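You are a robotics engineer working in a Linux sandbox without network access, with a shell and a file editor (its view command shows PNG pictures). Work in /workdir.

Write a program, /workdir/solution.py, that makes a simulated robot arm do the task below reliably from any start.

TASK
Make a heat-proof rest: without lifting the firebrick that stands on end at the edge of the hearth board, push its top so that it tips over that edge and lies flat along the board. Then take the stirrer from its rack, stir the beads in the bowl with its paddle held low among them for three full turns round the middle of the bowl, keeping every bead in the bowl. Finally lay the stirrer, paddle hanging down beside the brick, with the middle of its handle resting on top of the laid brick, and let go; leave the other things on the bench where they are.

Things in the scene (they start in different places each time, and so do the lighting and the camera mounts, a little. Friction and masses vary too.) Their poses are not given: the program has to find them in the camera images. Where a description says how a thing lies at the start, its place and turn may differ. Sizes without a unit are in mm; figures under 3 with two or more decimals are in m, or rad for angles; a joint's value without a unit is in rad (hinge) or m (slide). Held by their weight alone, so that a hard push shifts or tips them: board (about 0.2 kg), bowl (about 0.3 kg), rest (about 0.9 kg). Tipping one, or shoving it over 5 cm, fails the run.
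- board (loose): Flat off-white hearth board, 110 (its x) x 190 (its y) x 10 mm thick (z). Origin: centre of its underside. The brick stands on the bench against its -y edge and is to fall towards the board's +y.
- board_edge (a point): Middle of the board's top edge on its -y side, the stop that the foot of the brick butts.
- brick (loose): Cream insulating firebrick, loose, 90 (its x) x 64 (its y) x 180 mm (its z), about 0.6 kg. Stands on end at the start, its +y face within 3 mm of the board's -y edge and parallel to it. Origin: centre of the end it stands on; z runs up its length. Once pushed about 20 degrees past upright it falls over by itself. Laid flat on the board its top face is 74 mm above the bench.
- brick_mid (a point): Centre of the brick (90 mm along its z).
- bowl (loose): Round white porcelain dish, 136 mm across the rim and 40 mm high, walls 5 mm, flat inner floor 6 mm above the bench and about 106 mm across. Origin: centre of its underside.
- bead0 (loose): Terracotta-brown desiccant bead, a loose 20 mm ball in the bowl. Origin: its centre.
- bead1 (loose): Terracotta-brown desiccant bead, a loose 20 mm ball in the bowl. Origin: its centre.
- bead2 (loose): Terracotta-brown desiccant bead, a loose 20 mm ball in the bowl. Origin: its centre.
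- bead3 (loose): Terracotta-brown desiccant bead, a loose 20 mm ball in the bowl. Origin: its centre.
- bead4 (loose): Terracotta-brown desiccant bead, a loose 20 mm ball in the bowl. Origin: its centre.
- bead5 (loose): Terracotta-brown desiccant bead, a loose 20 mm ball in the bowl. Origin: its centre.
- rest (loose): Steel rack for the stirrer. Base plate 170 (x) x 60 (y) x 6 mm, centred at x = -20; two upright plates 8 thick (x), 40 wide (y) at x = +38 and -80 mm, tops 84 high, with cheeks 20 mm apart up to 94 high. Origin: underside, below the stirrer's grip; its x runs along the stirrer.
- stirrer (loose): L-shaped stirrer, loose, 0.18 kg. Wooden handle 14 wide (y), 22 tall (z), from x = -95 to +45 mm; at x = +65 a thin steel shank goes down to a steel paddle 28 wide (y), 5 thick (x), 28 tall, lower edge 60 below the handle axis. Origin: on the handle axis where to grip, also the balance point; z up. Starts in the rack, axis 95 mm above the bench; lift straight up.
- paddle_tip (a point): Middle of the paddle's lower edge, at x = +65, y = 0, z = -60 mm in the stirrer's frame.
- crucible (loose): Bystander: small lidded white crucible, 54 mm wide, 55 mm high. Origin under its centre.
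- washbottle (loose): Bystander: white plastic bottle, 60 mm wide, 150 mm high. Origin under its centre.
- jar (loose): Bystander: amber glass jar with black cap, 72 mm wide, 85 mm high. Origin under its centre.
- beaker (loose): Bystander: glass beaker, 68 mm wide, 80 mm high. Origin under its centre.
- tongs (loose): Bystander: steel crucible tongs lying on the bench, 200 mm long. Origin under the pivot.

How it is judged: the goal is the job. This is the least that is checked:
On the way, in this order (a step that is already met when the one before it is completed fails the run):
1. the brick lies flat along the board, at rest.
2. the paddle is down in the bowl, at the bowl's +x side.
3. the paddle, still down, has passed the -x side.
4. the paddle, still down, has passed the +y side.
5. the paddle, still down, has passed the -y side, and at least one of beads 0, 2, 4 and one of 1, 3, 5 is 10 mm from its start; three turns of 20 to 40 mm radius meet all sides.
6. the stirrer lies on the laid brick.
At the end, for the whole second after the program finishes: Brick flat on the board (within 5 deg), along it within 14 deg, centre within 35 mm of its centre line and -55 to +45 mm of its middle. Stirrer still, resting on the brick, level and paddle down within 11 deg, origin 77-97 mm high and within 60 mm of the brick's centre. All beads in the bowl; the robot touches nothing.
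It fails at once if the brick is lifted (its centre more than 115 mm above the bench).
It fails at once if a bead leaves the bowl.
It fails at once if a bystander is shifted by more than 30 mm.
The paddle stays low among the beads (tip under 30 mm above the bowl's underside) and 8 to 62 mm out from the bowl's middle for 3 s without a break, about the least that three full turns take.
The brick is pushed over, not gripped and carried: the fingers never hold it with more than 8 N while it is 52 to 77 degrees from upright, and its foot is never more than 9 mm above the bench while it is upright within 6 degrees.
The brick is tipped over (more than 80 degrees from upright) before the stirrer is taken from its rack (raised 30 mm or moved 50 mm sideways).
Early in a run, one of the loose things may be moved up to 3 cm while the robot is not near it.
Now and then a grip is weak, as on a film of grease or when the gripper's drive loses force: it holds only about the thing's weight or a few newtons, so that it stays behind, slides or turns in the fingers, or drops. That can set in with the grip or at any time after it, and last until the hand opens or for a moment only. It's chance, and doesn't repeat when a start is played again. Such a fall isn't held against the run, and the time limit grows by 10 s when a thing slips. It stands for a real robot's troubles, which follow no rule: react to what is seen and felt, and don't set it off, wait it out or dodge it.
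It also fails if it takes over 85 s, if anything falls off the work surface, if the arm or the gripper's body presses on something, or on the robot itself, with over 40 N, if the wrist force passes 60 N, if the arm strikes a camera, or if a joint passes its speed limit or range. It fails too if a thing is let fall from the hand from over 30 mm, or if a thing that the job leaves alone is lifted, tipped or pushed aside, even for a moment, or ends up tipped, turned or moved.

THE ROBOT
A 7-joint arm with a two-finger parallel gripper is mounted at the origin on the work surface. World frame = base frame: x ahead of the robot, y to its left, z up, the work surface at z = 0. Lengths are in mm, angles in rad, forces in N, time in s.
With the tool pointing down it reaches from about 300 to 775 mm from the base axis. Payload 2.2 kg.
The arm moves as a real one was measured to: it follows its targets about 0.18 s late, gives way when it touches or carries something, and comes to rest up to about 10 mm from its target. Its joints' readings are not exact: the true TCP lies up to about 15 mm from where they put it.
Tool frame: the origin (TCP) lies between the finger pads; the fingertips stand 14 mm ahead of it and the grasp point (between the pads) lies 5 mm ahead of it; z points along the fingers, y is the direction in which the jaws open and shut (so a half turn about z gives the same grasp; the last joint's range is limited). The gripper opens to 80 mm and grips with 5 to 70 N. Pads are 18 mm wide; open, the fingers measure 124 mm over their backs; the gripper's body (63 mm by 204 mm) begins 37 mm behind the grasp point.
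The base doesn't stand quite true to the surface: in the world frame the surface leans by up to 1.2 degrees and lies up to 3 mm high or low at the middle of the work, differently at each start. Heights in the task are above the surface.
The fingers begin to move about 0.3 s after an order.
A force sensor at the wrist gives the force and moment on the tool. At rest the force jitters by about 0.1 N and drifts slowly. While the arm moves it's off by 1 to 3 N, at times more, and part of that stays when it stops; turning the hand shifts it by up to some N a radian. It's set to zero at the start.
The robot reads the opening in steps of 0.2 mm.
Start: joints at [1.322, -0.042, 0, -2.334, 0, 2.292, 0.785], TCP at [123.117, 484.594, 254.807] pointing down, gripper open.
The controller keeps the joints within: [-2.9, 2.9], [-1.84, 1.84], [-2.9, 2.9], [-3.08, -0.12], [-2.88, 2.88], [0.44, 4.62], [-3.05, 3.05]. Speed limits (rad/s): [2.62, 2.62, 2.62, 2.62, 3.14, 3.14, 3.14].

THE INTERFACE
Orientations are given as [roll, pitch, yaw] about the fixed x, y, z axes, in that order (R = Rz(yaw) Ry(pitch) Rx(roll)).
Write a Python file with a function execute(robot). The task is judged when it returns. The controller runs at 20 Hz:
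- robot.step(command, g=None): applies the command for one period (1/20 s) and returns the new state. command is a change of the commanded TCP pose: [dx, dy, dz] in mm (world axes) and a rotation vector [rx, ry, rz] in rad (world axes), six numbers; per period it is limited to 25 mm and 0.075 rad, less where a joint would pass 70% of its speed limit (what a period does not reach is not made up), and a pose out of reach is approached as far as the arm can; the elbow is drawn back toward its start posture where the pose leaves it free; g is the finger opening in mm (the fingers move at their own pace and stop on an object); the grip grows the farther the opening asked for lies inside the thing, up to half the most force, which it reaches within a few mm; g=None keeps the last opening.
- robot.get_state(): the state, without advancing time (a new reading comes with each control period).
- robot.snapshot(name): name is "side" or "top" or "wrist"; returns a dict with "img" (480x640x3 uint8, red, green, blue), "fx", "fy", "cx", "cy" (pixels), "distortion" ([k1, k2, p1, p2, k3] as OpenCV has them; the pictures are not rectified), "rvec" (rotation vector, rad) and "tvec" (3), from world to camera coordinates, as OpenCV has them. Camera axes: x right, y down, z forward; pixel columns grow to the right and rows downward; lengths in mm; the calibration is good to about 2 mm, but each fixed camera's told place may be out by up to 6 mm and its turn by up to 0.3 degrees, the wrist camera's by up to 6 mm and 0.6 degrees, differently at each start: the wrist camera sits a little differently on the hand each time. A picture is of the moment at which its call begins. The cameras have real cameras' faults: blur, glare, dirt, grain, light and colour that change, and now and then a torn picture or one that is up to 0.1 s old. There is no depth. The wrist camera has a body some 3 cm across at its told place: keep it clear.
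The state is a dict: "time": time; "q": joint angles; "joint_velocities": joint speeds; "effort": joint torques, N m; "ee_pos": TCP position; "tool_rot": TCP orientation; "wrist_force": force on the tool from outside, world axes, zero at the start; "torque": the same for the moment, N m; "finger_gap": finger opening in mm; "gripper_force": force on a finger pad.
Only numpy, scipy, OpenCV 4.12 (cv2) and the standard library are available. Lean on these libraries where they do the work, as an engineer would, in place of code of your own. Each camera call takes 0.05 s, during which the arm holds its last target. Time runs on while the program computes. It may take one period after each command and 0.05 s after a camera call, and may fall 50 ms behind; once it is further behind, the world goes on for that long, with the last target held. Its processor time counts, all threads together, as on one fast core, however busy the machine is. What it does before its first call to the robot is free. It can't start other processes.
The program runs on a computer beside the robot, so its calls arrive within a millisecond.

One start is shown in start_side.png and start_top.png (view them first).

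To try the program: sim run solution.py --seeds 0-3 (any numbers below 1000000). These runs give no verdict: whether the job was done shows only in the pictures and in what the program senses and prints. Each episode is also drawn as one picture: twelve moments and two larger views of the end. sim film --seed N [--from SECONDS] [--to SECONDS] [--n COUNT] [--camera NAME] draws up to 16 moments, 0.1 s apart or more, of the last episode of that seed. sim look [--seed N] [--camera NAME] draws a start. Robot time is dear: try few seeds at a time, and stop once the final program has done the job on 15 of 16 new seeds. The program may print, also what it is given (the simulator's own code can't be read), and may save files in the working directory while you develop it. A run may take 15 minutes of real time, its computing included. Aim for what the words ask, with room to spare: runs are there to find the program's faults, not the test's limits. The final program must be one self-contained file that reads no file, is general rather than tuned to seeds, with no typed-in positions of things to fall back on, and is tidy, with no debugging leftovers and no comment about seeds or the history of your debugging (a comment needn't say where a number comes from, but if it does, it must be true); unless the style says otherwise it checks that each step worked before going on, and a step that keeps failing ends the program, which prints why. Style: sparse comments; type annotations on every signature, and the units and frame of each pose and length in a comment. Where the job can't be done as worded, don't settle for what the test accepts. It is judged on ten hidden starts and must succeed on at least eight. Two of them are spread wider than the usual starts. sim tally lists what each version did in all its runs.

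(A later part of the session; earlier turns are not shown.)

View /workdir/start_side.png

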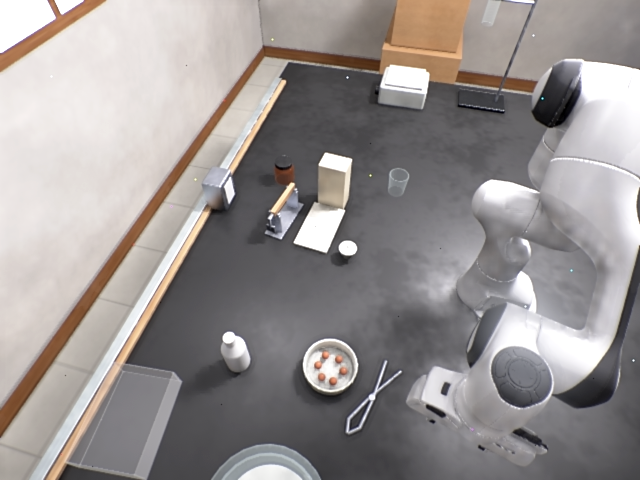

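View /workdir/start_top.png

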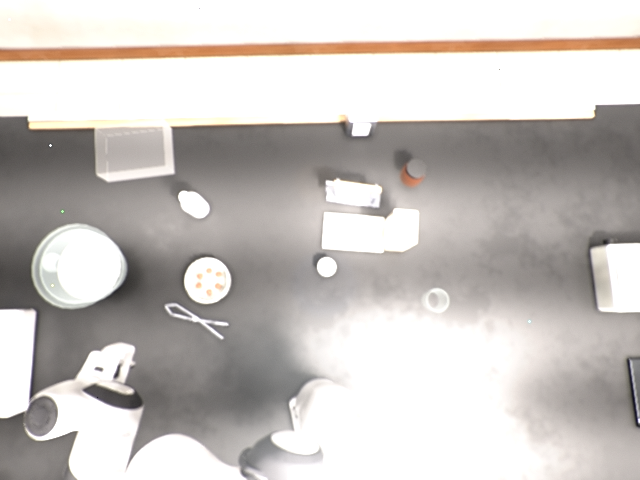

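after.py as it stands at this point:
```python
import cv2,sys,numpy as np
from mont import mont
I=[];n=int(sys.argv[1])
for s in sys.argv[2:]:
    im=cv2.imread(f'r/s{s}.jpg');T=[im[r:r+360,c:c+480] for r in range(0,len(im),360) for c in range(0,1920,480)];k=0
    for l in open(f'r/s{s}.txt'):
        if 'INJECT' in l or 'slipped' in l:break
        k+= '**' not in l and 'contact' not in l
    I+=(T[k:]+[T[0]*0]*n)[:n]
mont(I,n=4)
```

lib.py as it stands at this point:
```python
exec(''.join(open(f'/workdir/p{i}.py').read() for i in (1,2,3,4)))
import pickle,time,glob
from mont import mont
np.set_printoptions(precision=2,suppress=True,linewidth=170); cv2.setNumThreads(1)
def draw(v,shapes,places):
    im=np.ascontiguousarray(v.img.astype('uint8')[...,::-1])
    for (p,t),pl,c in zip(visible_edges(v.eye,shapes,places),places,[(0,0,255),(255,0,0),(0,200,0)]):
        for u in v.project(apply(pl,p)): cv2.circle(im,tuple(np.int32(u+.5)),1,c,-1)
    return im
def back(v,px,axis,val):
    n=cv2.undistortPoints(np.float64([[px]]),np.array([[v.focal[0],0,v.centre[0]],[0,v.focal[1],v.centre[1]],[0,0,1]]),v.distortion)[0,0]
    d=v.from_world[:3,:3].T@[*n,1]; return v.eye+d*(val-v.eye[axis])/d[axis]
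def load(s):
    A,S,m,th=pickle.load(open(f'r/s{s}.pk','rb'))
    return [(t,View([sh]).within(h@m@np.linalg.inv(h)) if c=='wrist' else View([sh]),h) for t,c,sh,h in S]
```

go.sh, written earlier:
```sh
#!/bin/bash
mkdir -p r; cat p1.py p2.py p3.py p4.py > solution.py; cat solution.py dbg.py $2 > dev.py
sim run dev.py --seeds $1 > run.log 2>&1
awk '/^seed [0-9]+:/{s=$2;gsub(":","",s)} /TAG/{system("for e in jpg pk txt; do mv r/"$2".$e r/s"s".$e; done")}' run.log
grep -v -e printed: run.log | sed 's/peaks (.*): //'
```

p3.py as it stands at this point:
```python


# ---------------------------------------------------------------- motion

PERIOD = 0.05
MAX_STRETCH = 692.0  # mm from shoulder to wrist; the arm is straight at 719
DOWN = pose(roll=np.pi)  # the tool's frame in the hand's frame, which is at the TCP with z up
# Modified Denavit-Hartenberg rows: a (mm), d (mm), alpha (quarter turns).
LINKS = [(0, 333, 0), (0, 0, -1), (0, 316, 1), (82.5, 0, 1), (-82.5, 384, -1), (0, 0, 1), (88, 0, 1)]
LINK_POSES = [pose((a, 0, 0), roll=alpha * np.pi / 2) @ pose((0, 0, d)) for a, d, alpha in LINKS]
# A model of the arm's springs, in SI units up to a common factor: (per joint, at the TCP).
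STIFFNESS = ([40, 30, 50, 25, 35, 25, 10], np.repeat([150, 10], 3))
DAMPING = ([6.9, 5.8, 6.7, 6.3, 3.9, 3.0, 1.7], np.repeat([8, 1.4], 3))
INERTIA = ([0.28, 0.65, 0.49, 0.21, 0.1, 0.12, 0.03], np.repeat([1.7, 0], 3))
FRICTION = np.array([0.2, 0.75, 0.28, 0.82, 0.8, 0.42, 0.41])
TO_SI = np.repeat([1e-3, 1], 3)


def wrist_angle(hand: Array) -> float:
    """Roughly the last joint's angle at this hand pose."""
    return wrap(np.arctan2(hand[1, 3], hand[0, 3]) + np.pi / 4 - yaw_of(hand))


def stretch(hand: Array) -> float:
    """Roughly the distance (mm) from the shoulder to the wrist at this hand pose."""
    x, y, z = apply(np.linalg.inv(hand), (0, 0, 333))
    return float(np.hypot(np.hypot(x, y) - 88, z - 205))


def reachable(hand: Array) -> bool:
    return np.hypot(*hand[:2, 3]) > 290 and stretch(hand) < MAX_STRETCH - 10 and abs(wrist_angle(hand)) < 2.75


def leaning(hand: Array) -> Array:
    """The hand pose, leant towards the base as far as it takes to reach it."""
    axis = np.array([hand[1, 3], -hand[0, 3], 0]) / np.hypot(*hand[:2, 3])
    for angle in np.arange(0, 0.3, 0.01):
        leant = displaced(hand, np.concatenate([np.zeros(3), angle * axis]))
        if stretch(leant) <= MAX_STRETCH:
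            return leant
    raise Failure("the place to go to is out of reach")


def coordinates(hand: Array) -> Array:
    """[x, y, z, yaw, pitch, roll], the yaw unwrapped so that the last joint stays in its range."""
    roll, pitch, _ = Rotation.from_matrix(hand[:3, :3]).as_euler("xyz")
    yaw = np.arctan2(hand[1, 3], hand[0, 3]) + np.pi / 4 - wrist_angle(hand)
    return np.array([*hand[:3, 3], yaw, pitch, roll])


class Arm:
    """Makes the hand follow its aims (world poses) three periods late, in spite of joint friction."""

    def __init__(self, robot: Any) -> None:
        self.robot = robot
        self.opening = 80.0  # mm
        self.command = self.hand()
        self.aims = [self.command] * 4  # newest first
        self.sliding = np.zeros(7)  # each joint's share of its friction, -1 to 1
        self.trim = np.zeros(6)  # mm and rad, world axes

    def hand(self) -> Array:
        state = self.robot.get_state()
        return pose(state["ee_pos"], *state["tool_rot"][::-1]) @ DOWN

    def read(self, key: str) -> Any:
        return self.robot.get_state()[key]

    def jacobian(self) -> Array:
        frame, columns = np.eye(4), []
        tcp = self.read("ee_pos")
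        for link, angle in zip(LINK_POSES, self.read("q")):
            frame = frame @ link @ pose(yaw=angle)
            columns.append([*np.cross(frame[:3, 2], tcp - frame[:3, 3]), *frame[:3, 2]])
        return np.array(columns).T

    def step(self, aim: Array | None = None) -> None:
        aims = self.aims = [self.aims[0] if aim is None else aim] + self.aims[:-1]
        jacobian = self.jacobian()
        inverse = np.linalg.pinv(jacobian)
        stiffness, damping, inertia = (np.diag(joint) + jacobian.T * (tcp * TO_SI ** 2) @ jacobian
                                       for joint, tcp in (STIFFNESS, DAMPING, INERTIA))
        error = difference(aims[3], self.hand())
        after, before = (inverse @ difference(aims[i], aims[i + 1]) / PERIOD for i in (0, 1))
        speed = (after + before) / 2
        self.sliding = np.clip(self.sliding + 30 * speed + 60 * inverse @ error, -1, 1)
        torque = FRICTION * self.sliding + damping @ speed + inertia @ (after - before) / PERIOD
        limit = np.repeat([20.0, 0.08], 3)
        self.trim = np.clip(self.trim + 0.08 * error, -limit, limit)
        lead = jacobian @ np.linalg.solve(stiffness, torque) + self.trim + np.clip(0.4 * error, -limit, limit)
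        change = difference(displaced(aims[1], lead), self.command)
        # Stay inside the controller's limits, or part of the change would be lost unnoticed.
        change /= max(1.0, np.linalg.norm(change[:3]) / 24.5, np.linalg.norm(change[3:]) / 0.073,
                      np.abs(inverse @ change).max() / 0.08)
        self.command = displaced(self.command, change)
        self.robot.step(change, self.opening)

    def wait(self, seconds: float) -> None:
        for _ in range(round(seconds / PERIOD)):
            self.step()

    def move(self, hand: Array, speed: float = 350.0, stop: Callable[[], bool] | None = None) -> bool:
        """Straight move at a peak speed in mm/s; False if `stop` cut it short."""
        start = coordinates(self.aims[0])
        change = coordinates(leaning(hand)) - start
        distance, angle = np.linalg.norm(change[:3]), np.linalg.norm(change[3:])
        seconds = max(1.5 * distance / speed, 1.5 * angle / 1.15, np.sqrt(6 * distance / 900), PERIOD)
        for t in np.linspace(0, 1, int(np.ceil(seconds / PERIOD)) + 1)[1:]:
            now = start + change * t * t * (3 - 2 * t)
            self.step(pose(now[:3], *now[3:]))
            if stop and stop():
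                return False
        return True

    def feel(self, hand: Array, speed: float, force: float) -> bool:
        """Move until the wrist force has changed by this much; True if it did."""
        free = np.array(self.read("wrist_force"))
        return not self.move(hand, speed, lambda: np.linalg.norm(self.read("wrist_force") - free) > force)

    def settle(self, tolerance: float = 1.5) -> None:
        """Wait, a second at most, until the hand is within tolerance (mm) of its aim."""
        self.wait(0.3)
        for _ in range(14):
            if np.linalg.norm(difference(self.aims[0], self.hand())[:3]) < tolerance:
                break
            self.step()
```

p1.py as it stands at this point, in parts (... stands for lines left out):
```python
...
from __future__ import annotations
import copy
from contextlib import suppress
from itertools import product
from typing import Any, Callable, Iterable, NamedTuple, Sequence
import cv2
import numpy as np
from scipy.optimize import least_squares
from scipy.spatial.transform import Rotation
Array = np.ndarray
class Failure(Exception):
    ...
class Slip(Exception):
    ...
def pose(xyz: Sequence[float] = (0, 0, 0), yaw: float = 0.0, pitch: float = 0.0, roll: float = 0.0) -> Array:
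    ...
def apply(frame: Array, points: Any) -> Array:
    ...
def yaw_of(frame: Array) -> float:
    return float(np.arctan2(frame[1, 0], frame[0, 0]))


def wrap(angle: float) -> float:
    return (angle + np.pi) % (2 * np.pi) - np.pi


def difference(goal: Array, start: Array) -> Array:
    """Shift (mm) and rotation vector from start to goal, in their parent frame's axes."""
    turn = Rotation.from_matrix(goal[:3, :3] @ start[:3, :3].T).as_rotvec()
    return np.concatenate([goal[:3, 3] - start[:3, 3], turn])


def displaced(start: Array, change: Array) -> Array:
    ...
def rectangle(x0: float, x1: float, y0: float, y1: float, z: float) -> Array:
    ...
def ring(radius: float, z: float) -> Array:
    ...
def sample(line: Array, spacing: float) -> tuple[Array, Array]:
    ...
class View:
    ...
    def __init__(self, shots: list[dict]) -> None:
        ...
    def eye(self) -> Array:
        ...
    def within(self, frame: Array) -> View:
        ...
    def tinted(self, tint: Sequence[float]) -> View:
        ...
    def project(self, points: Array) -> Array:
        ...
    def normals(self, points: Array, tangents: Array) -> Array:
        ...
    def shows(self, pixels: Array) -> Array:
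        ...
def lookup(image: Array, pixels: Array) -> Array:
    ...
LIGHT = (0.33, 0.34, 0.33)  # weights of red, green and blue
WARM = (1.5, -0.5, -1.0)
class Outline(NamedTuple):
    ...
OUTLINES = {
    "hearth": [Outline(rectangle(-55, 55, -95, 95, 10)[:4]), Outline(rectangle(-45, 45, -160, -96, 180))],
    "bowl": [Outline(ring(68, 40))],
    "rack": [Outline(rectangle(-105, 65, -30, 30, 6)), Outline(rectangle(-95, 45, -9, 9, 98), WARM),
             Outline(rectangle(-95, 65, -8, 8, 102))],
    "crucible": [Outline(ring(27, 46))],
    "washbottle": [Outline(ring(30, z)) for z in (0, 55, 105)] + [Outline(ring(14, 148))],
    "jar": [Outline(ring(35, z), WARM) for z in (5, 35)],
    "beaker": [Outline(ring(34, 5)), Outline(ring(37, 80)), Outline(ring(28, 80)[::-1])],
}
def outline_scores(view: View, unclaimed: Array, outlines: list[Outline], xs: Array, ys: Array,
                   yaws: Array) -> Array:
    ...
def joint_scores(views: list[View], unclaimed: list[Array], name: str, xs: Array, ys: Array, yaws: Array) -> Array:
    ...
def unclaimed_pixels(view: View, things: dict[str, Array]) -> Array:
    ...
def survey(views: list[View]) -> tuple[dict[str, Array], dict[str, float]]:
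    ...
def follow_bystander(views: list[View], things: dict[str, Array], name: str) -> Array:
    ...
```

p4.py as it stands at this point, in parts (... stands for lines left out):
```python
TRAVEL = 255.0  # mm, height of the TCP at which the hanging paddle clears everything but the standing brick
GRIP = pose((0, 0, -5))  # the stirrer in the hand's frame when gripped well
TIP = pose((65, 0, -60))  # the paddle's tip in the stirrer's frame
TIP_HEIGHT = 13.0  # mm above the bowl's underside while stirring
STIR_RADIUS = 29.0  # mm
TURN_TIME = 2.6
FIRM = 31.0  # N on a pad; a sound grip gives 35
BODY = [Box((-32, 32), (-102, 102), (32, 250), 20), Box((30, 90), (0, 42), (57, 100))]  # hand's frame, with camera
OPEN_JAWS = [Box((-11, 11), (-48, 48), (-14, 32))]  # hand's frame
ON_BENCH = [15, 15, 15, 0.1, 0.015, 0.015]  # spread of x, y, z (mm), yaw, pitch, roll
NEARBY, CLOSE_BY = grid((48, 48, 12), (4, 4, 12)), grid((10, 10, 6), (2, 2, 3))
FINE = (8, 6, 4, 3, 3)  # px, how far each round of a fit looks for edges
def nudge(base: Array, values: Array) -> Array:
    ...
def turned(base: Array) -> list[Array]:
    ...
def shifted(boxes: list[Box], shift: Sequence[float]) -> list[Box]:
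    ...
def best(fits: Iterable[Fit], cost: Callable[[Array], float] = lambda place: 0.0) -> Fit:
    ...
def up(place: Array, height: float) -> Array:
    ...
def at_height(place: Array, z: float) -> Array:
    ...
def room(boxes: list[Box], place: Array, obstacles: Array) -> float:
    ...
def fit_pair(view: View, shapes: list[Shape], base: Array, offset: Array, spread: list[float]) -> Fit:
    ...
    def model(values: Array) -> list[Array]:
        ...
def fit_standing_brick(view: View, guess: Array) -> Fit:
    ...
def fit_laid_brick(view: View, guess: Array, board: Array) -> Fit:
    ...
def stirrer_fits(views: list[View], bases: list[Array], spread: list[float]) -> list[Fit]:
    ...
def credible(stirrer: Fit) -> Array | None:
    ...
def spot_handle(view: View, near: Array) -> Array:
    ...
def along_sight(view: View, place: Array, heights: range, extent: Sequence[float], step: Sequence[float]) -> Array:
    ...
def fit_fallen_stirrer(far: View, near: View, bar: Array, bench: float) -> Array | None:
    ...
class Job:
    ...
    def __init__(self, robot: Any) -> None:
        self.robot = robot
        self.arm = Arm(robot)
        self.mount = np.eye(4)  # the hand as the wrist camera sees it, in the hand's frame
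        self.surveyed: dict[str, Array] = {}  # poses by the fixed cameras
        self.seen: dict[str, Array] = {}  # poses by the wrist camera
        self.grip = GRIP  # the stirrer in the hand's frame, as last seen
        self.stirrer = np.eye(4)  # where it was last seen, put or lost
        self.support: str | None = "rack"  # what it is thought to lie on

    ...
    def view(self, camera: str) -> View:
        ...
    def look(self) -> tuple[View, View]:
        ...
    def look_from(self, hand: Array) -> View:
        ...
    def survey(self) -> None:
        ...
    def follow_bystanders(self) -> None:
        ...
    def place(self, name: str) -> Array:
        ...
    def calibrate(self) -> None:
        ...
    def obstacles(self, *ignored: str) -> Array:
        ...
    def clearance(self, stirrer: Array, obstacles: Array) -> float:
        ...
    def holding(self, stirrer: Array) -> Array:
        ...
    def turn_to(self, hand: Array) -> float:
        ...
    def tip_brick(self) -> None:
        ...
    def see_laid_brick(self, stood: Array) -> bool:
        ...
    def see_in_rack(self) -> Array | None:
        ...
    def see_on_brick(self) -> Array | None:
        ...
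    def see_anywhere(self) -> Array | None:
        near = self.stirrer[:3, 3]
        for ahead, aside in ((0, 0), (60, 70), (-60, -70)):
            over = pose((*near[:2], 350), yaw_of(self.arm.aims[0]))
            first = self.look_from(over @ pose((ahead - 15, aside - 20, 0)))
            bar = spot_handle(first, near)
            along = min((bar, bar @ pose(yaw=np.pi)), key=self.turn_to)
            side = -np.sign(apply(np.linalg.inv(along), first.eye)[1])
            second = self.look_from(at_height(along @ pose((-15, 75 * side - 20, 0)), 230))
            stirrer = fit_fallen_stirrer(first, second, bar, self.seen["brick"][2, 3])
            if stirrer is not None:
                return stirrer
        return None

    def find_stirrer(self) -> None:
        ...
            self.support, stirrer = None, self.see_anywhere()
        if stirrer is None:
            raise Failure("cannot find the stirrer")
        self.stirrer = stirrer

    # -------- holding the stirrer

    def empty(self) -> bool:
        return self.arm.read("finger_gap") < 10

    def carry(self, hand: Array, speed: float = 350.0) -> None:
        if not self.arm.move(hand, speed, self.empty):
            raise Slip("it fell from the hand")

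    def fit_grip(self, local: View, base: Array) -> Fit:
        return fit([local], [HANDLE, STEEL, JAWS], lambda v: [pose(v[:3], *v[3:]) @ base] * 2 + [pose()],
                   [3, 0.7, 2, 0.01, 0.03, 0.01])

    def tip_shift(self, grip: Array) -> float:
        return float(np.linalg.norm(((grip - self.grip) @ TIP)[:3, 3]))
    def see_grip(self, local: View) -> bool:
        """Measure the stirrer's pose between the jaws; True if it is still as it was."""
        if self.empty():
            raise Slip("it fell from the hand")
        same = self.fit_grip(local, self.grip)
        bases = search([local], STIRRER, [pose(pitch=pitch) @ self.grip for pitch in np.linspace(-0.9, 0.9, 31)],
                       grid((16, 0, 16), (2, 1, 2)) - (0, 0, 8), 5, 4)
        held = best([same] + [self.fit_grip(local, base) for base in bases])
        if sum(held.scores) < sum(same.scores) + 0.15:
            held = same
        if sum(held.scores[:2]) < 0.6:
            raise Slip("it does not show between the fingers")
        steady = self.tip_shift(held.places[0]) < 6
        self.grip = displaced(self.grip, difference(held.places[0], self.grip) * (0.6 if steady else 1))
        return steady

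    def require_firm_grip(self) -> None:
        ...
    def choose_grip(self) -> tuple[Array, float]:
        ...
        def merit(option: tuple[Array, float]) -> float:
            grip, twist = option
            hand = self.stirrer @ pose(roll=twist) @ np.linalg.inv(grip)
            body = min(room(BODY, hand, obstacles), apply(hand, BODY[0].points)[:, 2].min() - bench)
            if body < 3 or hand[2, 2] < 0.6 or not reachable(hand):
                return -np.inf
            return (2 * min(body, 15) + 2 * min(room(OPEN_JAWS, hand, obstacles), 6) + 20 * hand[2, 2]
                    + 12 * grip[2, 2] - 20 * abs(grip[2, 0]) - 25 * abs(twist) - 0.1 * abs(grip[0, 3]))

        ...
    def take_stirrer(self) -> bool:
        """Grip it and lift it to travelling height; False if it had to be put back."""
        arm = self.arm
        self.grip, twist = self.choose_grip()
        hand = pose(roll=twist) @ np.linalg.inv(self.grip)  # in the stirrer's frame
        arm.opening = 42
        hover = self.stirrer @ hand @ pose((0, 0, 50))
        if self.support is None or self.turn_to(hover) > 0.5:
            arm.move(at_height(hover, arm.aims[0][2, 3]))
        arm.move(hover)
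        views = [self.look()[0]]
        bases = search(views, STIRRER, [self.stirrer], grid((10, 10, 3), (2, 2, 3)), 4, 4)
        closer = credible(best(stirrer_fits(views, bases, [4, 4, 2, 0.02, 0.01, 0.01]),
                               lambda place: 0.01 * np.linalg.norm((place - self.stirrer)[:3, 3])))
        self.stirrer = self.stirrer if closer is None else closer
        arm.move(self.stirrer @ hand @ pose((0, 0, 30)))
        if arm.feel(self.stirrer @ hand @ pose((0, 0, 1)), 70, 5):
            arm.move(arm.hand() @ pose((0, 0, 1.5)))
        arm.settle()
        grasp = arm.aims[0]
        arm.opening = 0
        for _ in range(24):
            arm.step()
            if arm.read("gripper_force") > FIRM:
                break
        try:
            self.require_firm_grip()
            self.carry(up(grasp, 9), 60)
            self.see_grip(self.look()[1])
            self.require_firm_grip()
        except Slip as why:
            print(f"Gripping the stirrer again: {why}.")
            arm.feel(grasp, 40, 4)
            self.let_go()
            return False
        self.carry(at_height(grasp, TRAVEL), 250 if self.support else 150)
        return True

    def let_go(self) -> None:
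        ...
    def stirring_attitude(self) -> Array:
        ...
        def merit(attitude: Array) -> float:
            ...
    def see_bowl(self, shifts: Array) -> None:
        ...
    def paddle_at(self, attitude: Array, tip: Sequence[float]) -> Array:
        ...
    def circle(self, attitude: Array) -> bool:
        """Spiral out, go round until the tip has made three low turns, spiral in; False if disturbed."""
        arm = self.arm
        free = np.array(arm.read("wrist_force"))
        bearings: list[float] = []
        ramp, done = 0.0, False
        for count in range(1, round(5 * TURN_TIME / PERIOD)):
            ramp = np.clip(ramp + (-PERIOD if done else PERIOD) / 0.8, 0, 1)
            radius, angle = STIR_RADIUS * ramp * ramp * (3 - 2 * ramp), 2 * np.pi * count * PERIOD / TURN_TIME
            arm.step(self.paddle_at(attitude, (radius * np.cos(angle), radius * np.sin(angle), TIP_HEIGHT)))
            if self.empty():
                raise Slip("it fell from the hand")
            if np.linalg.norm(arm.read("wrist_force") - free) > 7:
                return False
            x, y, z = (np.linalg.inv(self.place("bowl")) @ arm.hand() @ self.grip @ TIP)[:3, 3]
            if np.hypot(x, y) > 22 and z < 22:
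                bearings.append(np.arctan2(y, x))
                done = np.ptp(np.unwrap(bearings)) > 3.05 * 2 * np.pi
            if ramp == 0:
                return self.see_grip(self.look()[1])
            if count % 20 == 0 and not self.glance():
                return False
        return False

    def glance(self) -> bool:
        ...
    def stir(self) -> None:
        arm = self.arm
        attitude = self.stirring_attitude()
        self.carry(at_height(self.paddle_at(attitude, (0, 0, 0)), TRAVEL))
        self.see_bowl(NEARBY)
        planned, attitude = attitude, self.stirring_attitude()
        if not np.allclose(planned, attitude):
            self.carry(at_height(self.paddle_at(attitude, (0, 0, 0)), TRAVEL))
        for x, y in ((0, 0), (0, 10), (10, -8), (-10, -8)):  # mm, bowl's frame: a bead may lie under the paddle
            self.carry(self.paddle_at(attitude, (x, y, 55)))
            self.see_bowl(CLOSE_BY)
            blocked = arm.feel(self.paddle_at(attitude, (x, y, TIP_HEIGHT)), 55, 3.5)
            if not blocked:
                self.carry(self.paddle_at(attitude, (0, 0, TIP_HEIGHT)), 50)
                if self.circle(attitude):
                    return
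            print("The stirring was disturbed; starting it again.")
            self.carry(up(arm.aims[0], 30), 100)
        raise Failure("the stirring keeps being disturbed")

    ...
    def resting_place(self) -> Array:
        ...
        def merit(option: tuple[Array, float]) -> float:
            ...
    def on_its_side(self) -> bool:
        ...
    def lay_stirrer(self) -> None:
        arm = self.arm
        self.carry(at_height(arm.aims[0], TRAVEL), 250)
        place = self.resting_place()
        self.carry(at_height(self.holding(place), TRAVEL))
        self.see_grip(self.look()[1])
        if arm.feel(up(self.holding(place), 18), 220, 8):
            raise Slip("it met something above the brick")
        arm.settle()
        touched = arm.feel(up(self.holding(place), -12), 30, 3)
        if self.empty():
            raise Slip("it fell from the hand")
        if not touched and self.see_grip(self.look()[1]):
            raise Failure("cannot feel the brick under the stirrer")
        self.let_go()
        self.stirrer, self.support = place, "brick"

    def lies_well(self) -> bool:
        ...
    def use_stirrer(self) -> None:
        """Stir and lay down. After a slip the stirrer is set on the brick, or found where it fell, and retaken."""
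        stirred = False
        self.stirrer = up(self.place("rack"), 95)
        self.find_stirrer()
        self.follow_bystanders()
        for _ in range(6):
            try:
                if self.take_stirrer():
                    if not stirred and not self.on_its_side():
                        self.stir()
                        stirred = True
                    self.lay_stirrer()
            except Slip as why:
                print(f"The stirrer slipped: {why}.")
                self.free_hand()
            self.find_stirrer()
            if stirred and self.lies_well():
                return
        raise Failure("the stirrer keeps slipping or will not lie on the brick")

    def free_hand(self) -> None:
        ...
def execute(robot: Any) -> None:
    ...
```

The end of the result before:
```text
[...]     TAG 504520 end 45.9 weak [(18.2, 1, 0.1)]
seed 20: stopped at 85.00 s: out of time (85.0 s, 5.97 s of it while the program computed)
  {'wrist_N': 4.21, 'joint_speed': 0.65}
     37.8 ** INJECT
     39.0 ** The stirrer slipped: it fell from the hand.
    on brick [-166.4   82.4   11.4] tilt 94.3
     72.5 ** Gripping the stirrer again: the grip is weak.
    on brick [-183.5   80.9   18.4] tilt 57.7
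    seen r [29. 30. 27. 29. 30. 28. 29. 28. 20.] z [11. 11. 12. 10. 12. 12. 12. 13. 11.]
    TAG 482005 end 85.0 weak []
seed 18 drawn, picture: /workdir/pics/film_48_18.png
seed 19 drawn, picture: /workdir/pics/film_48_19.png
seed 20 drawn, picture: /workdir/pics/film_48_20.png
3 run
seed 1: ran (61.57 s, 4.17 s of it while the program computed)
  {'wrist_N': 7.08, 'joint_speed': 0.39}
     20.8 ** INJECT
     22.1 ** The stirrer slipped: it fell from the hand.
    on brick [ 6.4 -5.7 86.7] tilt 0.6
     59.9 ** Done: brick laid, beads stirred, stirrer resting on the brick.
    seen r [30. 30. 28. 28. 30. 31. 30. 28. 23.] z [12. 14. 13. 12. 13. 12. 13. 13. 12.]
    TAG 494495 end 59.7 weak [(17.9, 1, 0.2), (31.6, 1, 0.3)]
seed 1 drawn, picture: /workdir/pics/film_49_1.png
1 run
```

```bash
cd /workdir; for s in 14 18 19 20; do echo == $s; sed -n '/INJECT/,$p' r/s$s.txt | head -34; done; python3 after.py 8 18 20; python3 -c "
from lib import *
for s in (19,20): print({k:coordinates(v)[:4] for d in pickle.load(open(f'r/s{s}.pk','rb'))[3][::-1] for k,v in d.items()})"
```

View /workdir/m.png

View /workdir/pics/film_48_20.png

```text
== 14
 27.7 ** INJECT
 28.7 ** The stirrer slipped: it fell from the hand.
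 34.5 fit_fallen_stirrer [480.7 161.   37.5  75.9  12.6  -0. ] [] 0.72
 35.2 fit_fallen_stirrer [476.8 168.9  49.7  75.   13.9 -83.8] [] 0.94 0.81
 37.4 take_stirrer       [477.2 171.9  47.9  75.1  13.6 -83.6] [] 0.86 0.00
 40.2 see_grip           [ 59.5   0.3 -10.4   0.2   2.3 -90.1] [] 0.64 0.00 0.17
 45.0 see_grip           [ 59.5   2.   -4.7   0.9  -0.1 -89.8] [] 0.96 0.00 0.07
 47.3 contact lay_stirrer [-0.9 -0.2 13.6]
 51.1 see_on_brick       [ 563.8 -403.9   97.3   10.8   -0.3   -1.2] [] 0.79 0.68
 52.5 take_stirrer       [ 563.2 -401.7   99.7   11.    -0.3   -1.6] [] 0.91 0.78
 55.3 see_grip           [ 1.1  0.2 -6.3 -0.2  0.2 -0.1] [] 0.85 0.71 0.15
 59.8 see_grip           [ 1.4  0.1 -6.  -0.5 -0.2  0. ] [] 0.73 0.75 0.00
 59.9 see_bowl           [519.8 183.8   7.5   0.    0.    0. ] [] 0.99 0.43
 62.1 see_grip           [ 0.8  0.3 -6.4 -0.4 -0.4 -0.2] [] 0.82 0.87 0.01
 62.2 see_bowl           [517.8 188.4   7.6   0.    0.    0. ] [] 1.00 0.58
 73.8 see_grip           [ 1.3  0.3 -6.1 -0.6 -0.2 -0.2] [] 0.84 0.88 0.01
 78.0 see_grip           [ 1.3  0.3 -5.5 -0.7  0.1  0. ] [] 0.94 0.89 0.01
 80.5 contact lay_stirrer [ 0.2  0.6 16.5]
 83.5 see_on_brick       [ 564.5 -363.6   96.3   -6.8   -0.8   -1.1] [] 0.94 0.78
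 83.5 ** Done: brick laid, beads stirred, stirrer resting on the brick.
== 18
 38.3 ** INJECT
 39.7 ** The stirrer slipped: it fell from the hand.
 45.4 fit_fallen_stirrer [474.3 -64.7   9.6  22.8   0.7   0.1] [] 0.73
 46.2 fit_fallen_stirrer [472.8 -62.6  13.1  23.2  -0.2 106.7] [] 0.98 0.68
 49.0 take_stirrer       [471.1 -56.1  13.3  23.6  -0.3 106.5] [] 0.90 0.03
 50.0 contact take_stirrer [-0.5 -1.1  2.5]
 52.4 see_grip           [ 56.1   1.8 -25.9   1.   18.7  90.3] [] 0.47 0.00 0.07
 52.4 ** Gripping the stirrer again: it does not show between the fingers.
 58.8 fit_fallen_stirrer [471.6 -72.7  29.5  23.  -11.3   0.1] [] 0.73
 59.7 fit_fallen_stirrer [469.3 -67.8  11.6  25.7  -0.8  99.3] [] 1.00 0.82
 62.5 take_stirrer       [472.3 -60.8  17.   26.2  -0.8  99.5] [] 0.99 0.00
 63.4 contact take_stirrer [-1.3 -3.   8.9]
 66.0 see_grip           [ 55.3   3.1 -27.6   2.   19.1  90.6] [] 0.95 0.00 0.10
 71.1 see_grip           [ 53.1   1.7 -29.4   1.6  20.7  90.2] [] 0.63 0.00 0.04
 74.0 contact lay_stirrer [-0.2 -0.4 15.5]
 78.5 see_on_brick       [ 565.9 -252.    95.7  -11.1   -2.3   -0.5] [] 0.91 0.50
 79.8 take_stirrer       [ 565.8 -249.7   94.6  -11.    -2.2   -0.3] [] 0.77 0.68
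 82.8 see_grip           [-0.6 -0.  -4.6 -0.1  0.6 -0. ] [] 0.37 0.35 0.03
== 19
 39.5 ** INJECT
 40.9 ** The stirrer slipped: it fell from the hand.
 46.4 fit_fallen_stirrer [ 333.5 -265.1   -7.6  174.1    9.4   -0.4] [] 0.60
 47.2 fit_fallen_stirrer [ 344.  -263.5    8.6  174.8    3.3   94.5] [] 0.94 0.75
 47.2 ** Stopped: the stirrer lies where the hand cannot take it.
== 20
 37.8 ** INJECT
 39.0 ** The stirrer slipped: it fell from the hand.
 50.5 fit_fallen_stirrer [ 423.3 -376.4   62.5    1.     0.1   -0.5] [] 0.27
 51.4 fit_fallen_stirrer [ 418.8 -376.5   61.4    1.1   -1.8   45.2] [] 0.44 0.17
 62.3 fit_fallen_stirrer [ 191.3 -189.2    0.3  148.5    2.3   -0.2] [] 0.48
 63.0 fit_fallen_stirrer [ 236.9 -211.9   16.8  -30.8   -3.3  -95.4] [] 0.91 0.80
 69.3 take_stirrer       [ 229.  -204.5   15.2  -30.6   -2.6  -95.4] [] 0.82 0.71
 72.5 ** Gripping the stirrer again: the grip is weak.
 79.7 fit_fallen_stirrer [ 179.4 -187.3   14.7  146.3   11.5   -0.3] [] 0.74
 80.6 fit_fallen_stirrer [ 219.8 -213.6   23.9  -33.5   -8.8  -58.4] [] 0.76 0.69
 83.6 take_stirrer       [ 225.5 -209.3   16.4  -33.    -8.6  -58.6] [] 0.83 0.60
{'hearth': array([ 563.18, -292.62,    2.35,   -0.21]), 'bowl': array([489.  , 132.22,  10.06,  -0.  ]), 'rack': array([658.74,  15.53,   9.66,   1.56]), 'crucible': array([408., -16.,   0.,   0.]), 'washbottle': array([668., 400.,   0.,  -0.]), 'jar': array([ 708., -256.,    0.,    0.]), 'beaker': array([ 352., -368.,    0.,    0.]), 'brick': array([ 569.98, -317.23,    2.52,   -0.21])}
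{'hearth': array([ 401.15, -271.28,    6.36,    0.02]), 'bowl': array([487.73, 113.67,   3.28,   0.  ]), 'rack': array([683.47, -97.77,  12.46,   2.13]), 'crucible': array([412.,  -8.,   0.,  -0.]), 'washbottle': array([636., 360.,   0.,  -0.]), 'jar': array([ 656., -244.,    0.,   -0.]), 'beaker': array([ 296., -392.,    0.,    0.]), 'brick': array([ 404.85, -291.11,    6.86,    0.02])}
```

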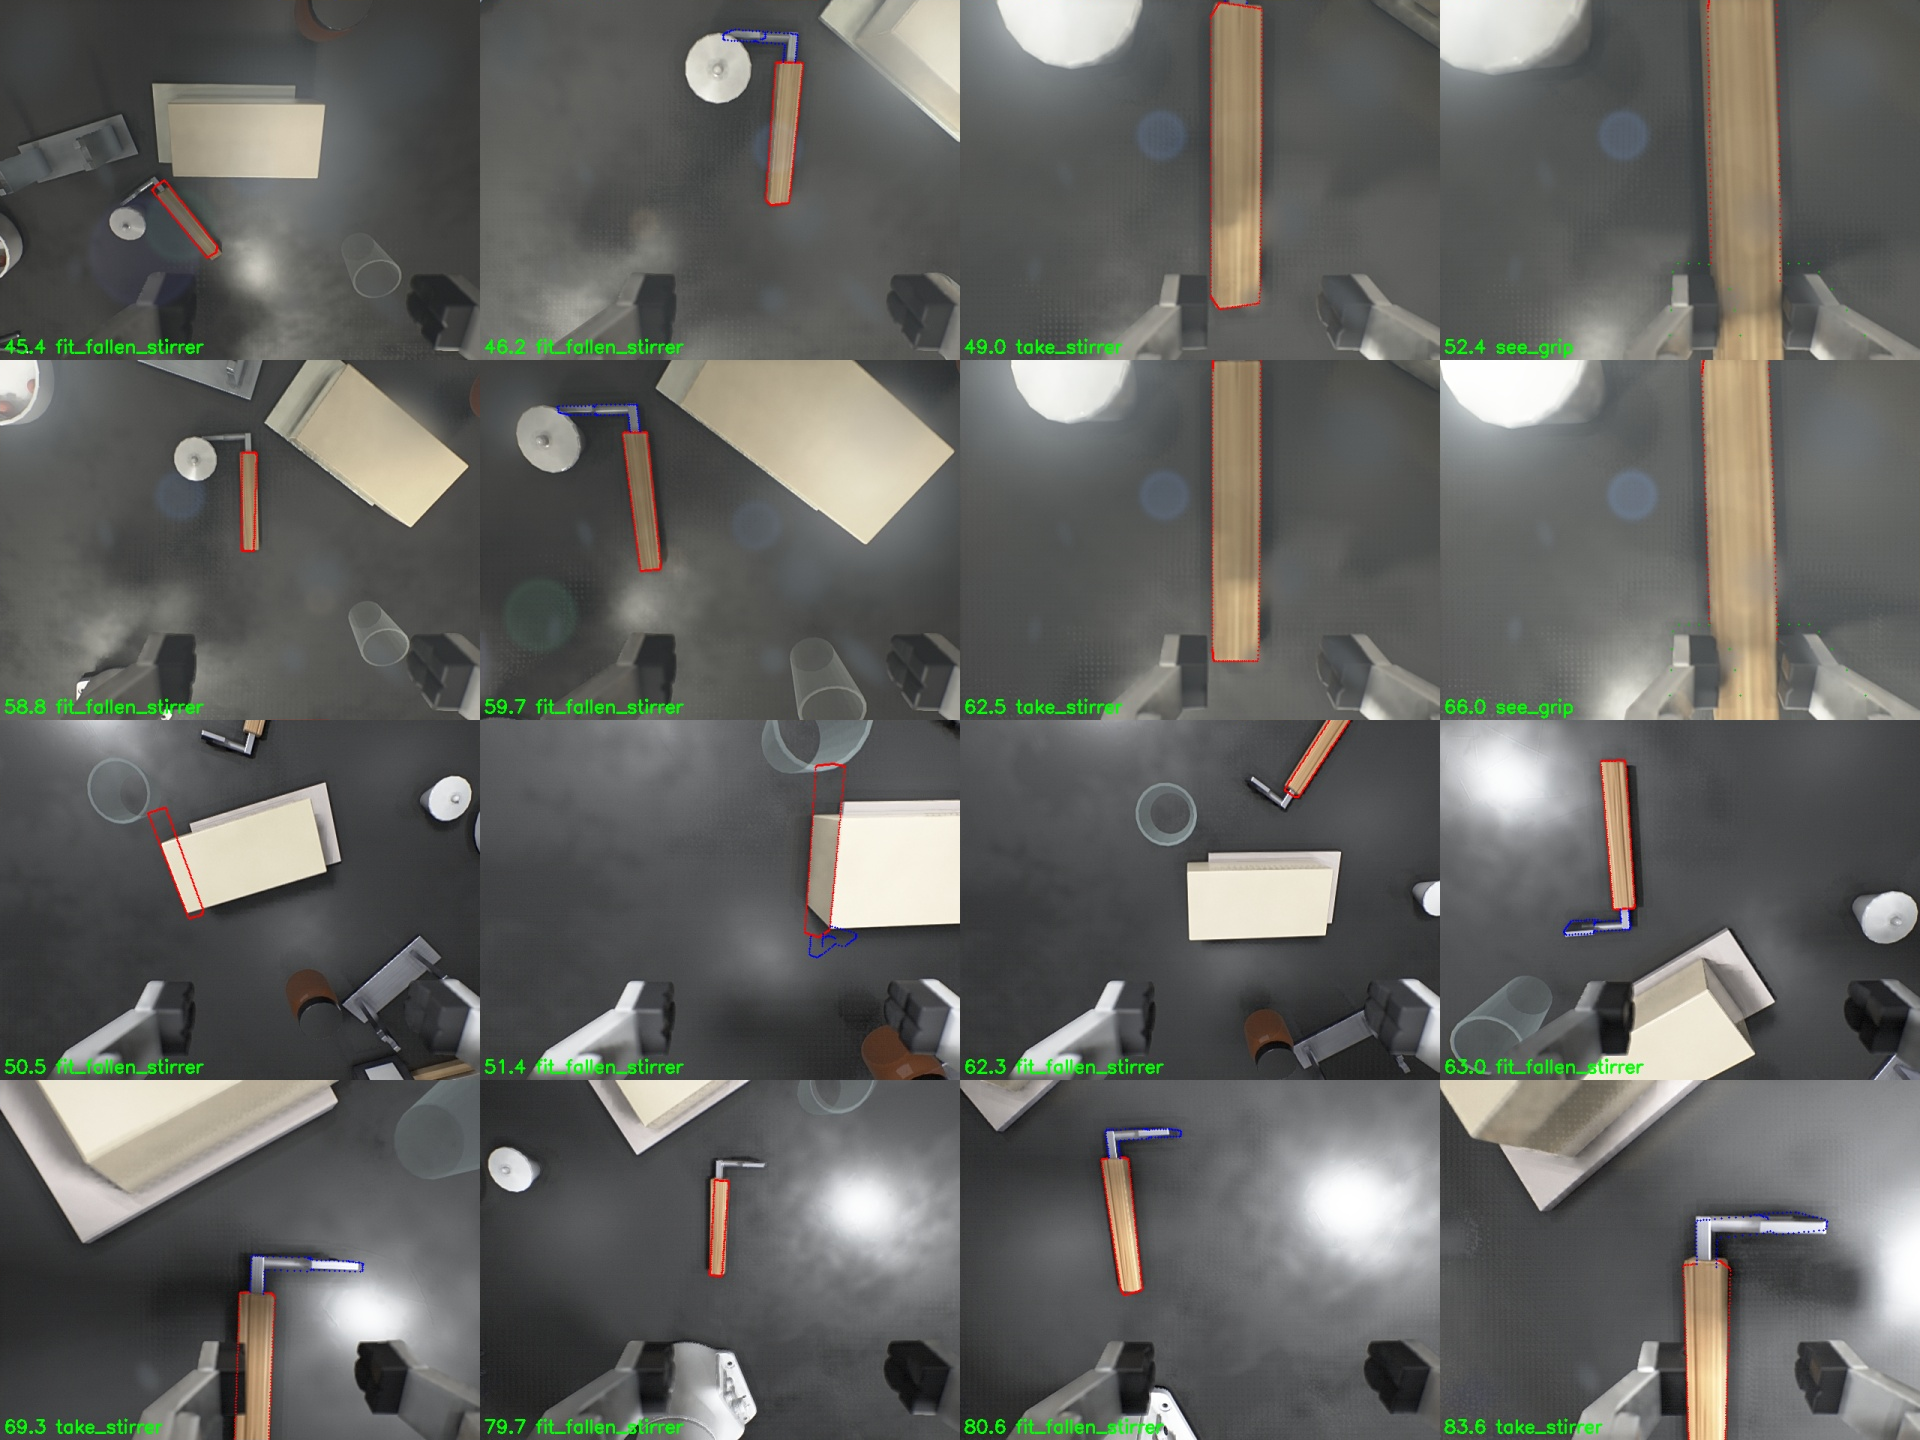

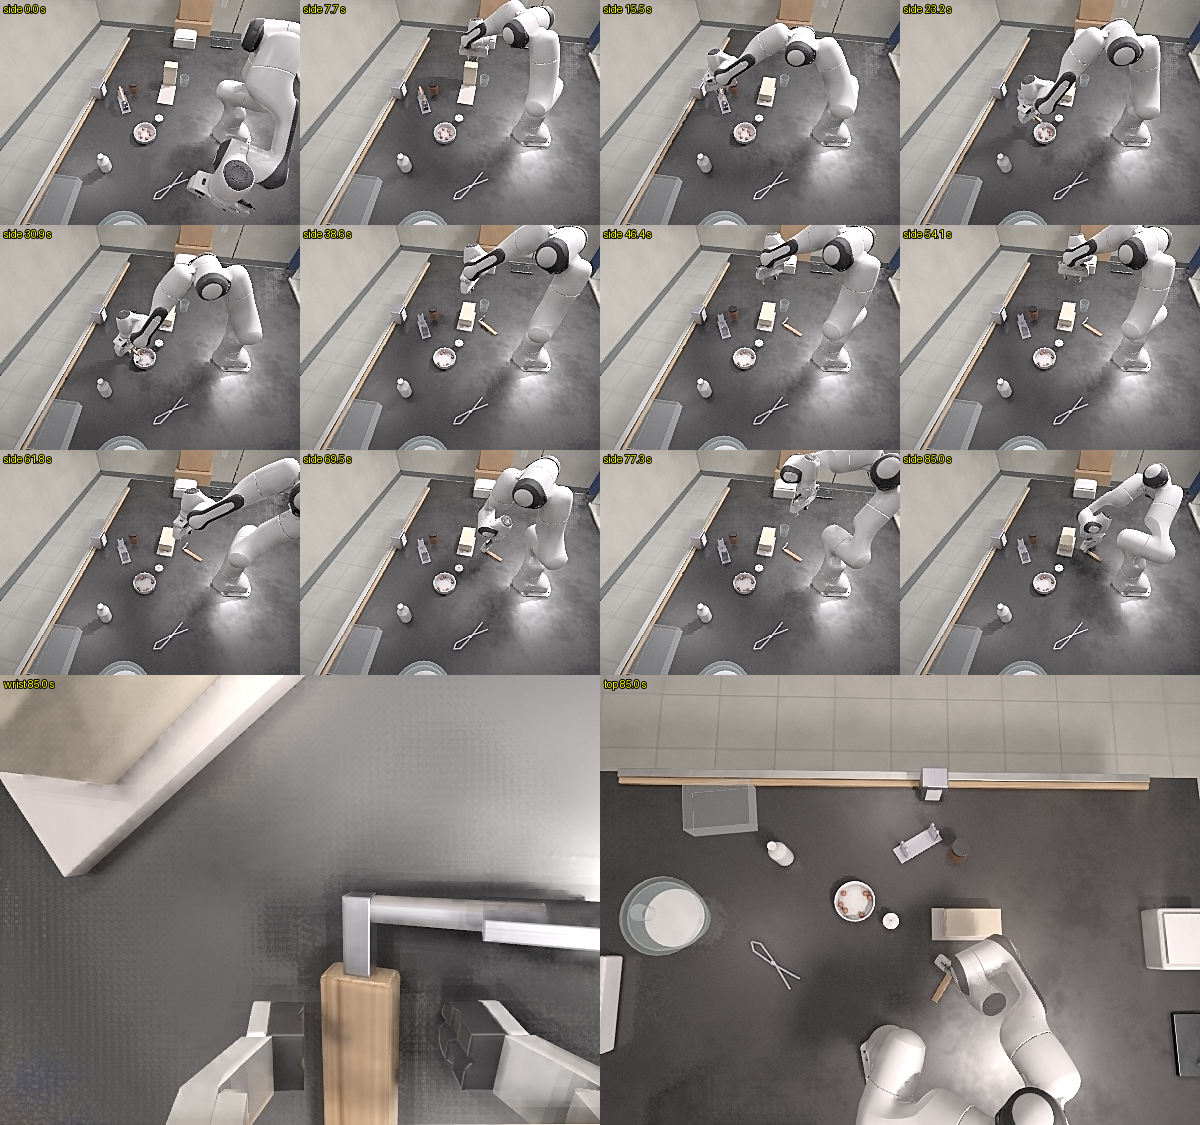

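```bash
cd /workdir; python3 - <<'E'
def sub(s,a,b):
    assert a in s,a
    return s.replace(a,b)
s=open('p3.py').read()
s=sub(s,"> 290 and","> 310 and")
s=sub(s,"world axes\n\n","world axes\n        self.forces = [np.zeros(3)] * 4  # at the wrist, world axes, newest first\n\n")
s=sub(s,"        self.robot.step(change, self.opening)\n","""        self.forces = [self.robot.step(change, self.opening)["wrist_force"]] + self.forces[:-1]
""")
s=sub(s,'''        for t in np.linspace(0, 1, int(np.ceil(seconds / PERIOD)) + 1)[1:]:
            now = start + change * t * t * (3 - 2 * t)
''','''        shares = ease(np.linspace(0, 1, int(np.ceil(seconds / PERIOD)) + 1))[:, None]
        path = start + change * shares
        radii = np.linalg.norm(path[:, :2], axis=1, keepdims=True)
        bow = max(0.0, min(380.0, radii[0, 0], radii[-1, 0]) - radii.min())
        path[:, :2] *= 1 + 4 * shares * (1 - shares) * bow / radii
        for now in path[1:]:
''')
s=sub(s,"Straight move at a peak speed in mm/s; False","Move at a peak speed in mm/s, straight but for a bow round the base; False")
s=sub(s,'''        free = np.array(self.read("wrist_force"))
        return not self.move(hand, speed, lambda: np.linalg.norm(self.read("wrist_force") - free) > force)
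''','''        return not self.move(hand, speed, self.force_alarm(force))

    def force_alarm(self, force: float) -> Callable[[], bool]:
        """A test of whether the wrist force differs by this much, twice running, from what it is now."""
        free = np.median(self.forces, axis=0)
        return lambda: np.linalg.norm(self.forces[:2] - free, axis=1).min() > force
''')
open('p3.py','w').write(s)
s=open('p1.py').read()
s=sub(s,"def difference",'''def ease(share: Any) -> Any:
    return share * share * (3 - 2 * share)


def difference''')
open('p1.py','w').write(s)
s=open('p4.py').read()
a=s.index("TRAVEL =");b=s.index("GRIP =")
s=s[:a]+"TIME_LIMIT, SLIP_ALLOWANCE, RETAKE_TIME = 85.0, 10.0, 15.0\nLOW, HIGH = 205.0, 260.0  # mm, world: TCP heights at which the paddle clears the rack, and the wash bottle too\n"+s[b:]
s=sub(s,"    def fit_grip",'''    def carry_over(self, hand: Array) -> None:
        """Bring the stirrer above this hand pose, no higher than needed, as it may drop."""
        way = np.linspace(self.arm.aims[0][:2, 3], hand[:2, 3], 30)
        height = LOW if np.linalg.norm(way - self.place("washbottle")[:2, 3], axis=1).min() > 190 else HIGH
        if self.arm.aims[0][2, 3] < height - 1:
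            self.carry(at_height(self.arm.aims[0], height), 250)
        self.carry(at_height(hand, height))

    def fit_grip''')
s=sub(s,"at_height(grasp, TRAVEL)","at_height(grasp, LOW)")
s=sub(s,"self.carry(at_height(self.paddle_at(attitude, (0, 0, 0)), TRAVEL))","self.carry_over(self.paddle_at(attitude, (0, 0, 0)))")
s=sub(s,"        self.carry(at_height(arm.aims[0], TRAVEL), 250)\n","")
s=sub(s,"self.carry(at_height(self.holding(place), TRAVEL))","self.carry_over(self.holding(place))")
s=sub(s,"        attitude = self.stirring_attitude()\n        self.carry_over","        self.require_firm_grip()\n        attitude = self.stirring_attitude()\n        self.carry_over")
s=sub(s,'free = np.array(arm.read("wrist_force"))','jammed = arm.force_alarm(6)');s=sub(s,'np.linalg.norm(arm.read("wrist_force") - free) > 7','jammed()')
s=sub(s,"ramp * ramp * (3 - 2 * ramp)","ease(ramp)")
s=sub(s,"0.1 * abs(grip[0, 3])","0.25 * abs(grip[0, 3])")
s=sub(s,"sum(held.scores[:2]) < 0.6:","sum(held.scores[:2]) < (0.35 if self.on_its_side() else 0.55):")
s=sub(s,"near[:2], 350)","near[:2], 390)")
s=sub(s,'''        for _ in range(6):
            try:
                if self.take_stirrer():
                    if not stirred and not self.on_its_side():
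                        self.stir()
                        stirred = True
                    self.lay_stirrer()
            except Slip as why:
                print(f"The stirrer slipped: {why}.")
''','''        while self.arm.read("time") < self.deadline - RETAKE_TIME:
            try:
                if self.take_stirrer():
                    if not stirred and not self.on_its_side():
                        self.stir()
                        stirred = True
                    self.lay_stirrer()
            except Slip as why:
                self.note(why)
''')
s=sub(s,'print(f"Gripping the stirrer again: {why}.")','self.note(why)')
s=sub(s,"    def empty(",'''    def note(self, slip: Slip) -> None:
        print(f"The stirrer has to be gripped again: {slip}.")
        self.deadline = TIME_LIMIT + SLIP_ALLOWANCE

    def empty(''')
s=sub(s,"        self.arm = Arm(robot)\n","        self.arm = Arm(robot)\n        self.deadline = TIME_LIMIT\n")
s=sub(s,"the stirrer keeps slipping or will not lie on the brick","the stirrer keeps slipping or will not lie on the brick, and time is up")
open('p4.py','w').write(s)
E
python3 - <<'E'
from lib import *
D=pickle.load(open('d/start0.pk','rb'));T,S=View(D['top']),View(D['side'])
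for z in (80,100,110,120,140):print(z,back(T,(362,108),2,z),back(S,(211,182),2,z))
E
./go.sh 21-28; cat r/s21.txt
```

```text
80 [ 903.3  -155.17   80.  ] [ 896.34 -173.34   80.  ]
100 [ 892.84 -153.12  100.  ] [ 883.25 -154.47  100.  ]
110 [ 887.61 -152.09  110.  ] [ 876.71 -145.03  110.  ]
120 [ 882.39 -151.07  120.  ] [ 870.16 -135.59  120.  ]
140 [ 871.93 -149.02  140.  ] [ 857.07 -116.72  140.  ]
seed 21: ran (44.25 s, 2.9 s of it while the program computed)
  {'wrist_N': 9.36, 'joint_speed': 0.48}
    on brick [15.6 -2.9 88.4] tilt 0.4
     42.5 ** Done: brick laid, beads stirred, stirrer resting on the brick.
    seen r [27. 30. 30. 31. 28. 29. 30. 30. 24.] z [12. 14. 13. 12. 14. 13. 13. 13. 12.]
    TAG 511716 end 42.3 weak []
seed 22: ran (47.04 s, 2.79 s of it while the program computed)
  {'wrist_N': 11.52, 'joint_speed': 0.35}
    on brick [ 18.  -17.4  88. ] tilt 0.3
     45.5 ** Done: brick laid, beads stirred, stirrer resting on the brick.
    seen r [29. 29. 29. 28. 31. 29. 29. 28. 19.] z [12. 13. 13. 11. 13. 12. 12. 13. 11.]
    TAG 490838 end 45.2 weak []
seed 23: ran (46.13 s, 2.67 s of it while the program computed)
  {'wrist_N': 9.58, 'joint_speed': 0.28}
    on brick [-0.6  6.2 86.6] tilt 0.3
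     44.4 ** Done: brick laid, beads stirred, stirrer resting on the brick.
    seen r [27. 28. 28. 29. 28. 28. 28. 30. 23.] z [11. 15. 13. 13. 15. 11. 14. 13. 12.]
    TAG 476659 end 44.2 weak [(16.9, 1, 0.9)]
seed 24: ran (45.93 s, 3.08 s of it while the program computed)
  {'wrist_N': 13.85, 'joint_speed': 0.46}
    on brick [17.2 16.9 87.7] tilt 0.2
     44.2 ** Done: brick laid, beads stirred, stirrer resting on the brick.
    seen r [28. 28. 30. 27. 27. 27. 29. 27. 21.] z [14. 15. 14. 13. 14. 15. 14. 14. 14.]
    TAG 490911 end 44.0 weak [(17.9, 1, 0.1)]
seed 25: ran (46.41 s, 2.76 s of it while the program computed)
  {'wrist_N': 8.6, 'joint_speed': 0.35}
    on brick [-5.9 -4.4 87.3] tilt 0.2
     44.8 ** Done: brick laid, beads stirred, stirrer resting on the brick.
    seen r [28. 30. 29. 27. 29. 29. 30. 29. 23.] z [13. 14. 13. 19. 13. 12. 13. 12. 18.]
    TAG 471489 end 44.6 weak [(16.5, 1, 1.1)]
seed 26: ran (45.47 s, 2.77 s of it while the program computed)
  {'wrist_N': 5.23, 'joint_speed': 0.39}
    on brick [-5.  -3.4 88.2] tilt 0.7
     43.8 ** Done: brick laid, beads stirred, stirrer resting on the brick.
    seen r [28. 31. 26. 30. 28. 29. 30. 29. 24.] z [11. 12. 12. 12. 13. 11. 12. 11. 12.]
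    TAG 480787 end 43.6 weak []
seed 27: ran (45.85 s, 2.55 s of it while the program computed)
  {'wrist_N': 12.59, 'joint_speed': 0.32}
    on brick [ 18.1 -12.3  87.6] tilt 0.2
     44.2 ** Done: brick laid, beads stirred, stirrer resting on the brick.
    seen r [30. 32. 30. 29. 27. 31. 31. 27. 22.] z [11. 13. 14. 11. 14. 14. 12. 14. 10.]
    TAG 477100 end 44.0 weak [(17.8, 1, 0.1)]
seed 28: ran (54.33 s, 3.08 s of it while the program computed)
  {'wrist_N': 8.24, 'joint_speed': 0.33}
     16.5 ** The stirrer has to be gripped again: the grip is weak.
    on brick [-4.7  0.3 84.1] tilt 0.1
     52.6 ** Done: brick laid, beads stirred, stirrer resting on the brick.
    seen r [29. 30. 29. 29. 28. 29. 28. 29. 23.] z [12. 12. 13. 12. 13. 12. 12. 13. 12.]
    TAG 505317 end 52.3 weak [(15.6, 1, 0.3), (15.9, 21, 23.5), (23.9, 1, 0.7), (27.3, 1, 13.7)]
seed 21 drawn, picture: /workdir/pics/film_57_21.png
seed 22 drawn, picture: /workdir/pics/film_57_22.png
seed 23 drawn, picture: /workdir/pics/film_57_23.png
seed 24 drawn, picture: /workdir/pics/film_57_24.png
seed 25 drawn, picture: /workdir/pics/film_57_25.png
seed 26 drawn, picture: /workdir/pics/film_57_26.png
seed 27 drawn, picture: /workdir/pics/film_57_27.png
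seed 28 drawn, picture: /workdir/pics/film_57_28.png
8 run
  1.2 calibrate          [ 2.7 -0.2  0.7 -0.3  0.   0. ] [] 0.89
  4.1 fit_standing_brick [469.8 124.    2.8 -10.7  -0.5  -0.1] [-7.8  0.7  0. ] 0.96 1.00
  9.7 fit_laid_brick     [493.  224.9   2.7 -10.6  -0.5  -0.2] [-2.5  2.4  0. ] 0.94 0.97
 12.0 see_in_rack        [667.7 -26.1   6.2  88.4   1.2  -0.1] [-1.   0.3 -0. ] 0.93 0.87
 13.9 take_stirrer       [666.4 -22.3 105.4  88.5   1.    0.1] [] 0.92 0.66
 16.7 see_grip           [ 1.4  0.6 -6.   0.1  0.1 -0.2] [] 0.83 0.74 0.07
 20.0 see_grip           [ 1.7  0.5 -6.2 -0.   0.6 -0.2] [] 0.70 0.74 0.03
 20.0 see_bowl           [ 522.4 -253.7   10.2    0.     0.     0. ] [] 1.00 0.44
 21.8 see_grip           [ 1.8  0.8 -6.4 -0.1  0.2 -0.5] [] 0.78 0.71 0.03
 21.9 see_bowl           [ 522.4 -251.9   11.4    0.     0.     0. ] [] 1.00 0.20
 33.6 see_grip           [ 1.4  0.8 -5.8 -0.1  0.4 -0.6] [] 0.82 0.78 0.03
 37.5 see_grip           [ 1.7  0.5 -5.9 -0.3  0.5 -0.5] [] 0.78 0.66 0.07
 39.5 contact lay_stirrer [ 1.  -0.2 18.3]
 42.5 see_on_brick       [507.1 219.6  91.2 -10.6  -0.2  -0.2] [] 0.89 0.56
 42.5 ** Done: brick laid, beads stirred, stirrer resting on the brick.
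```

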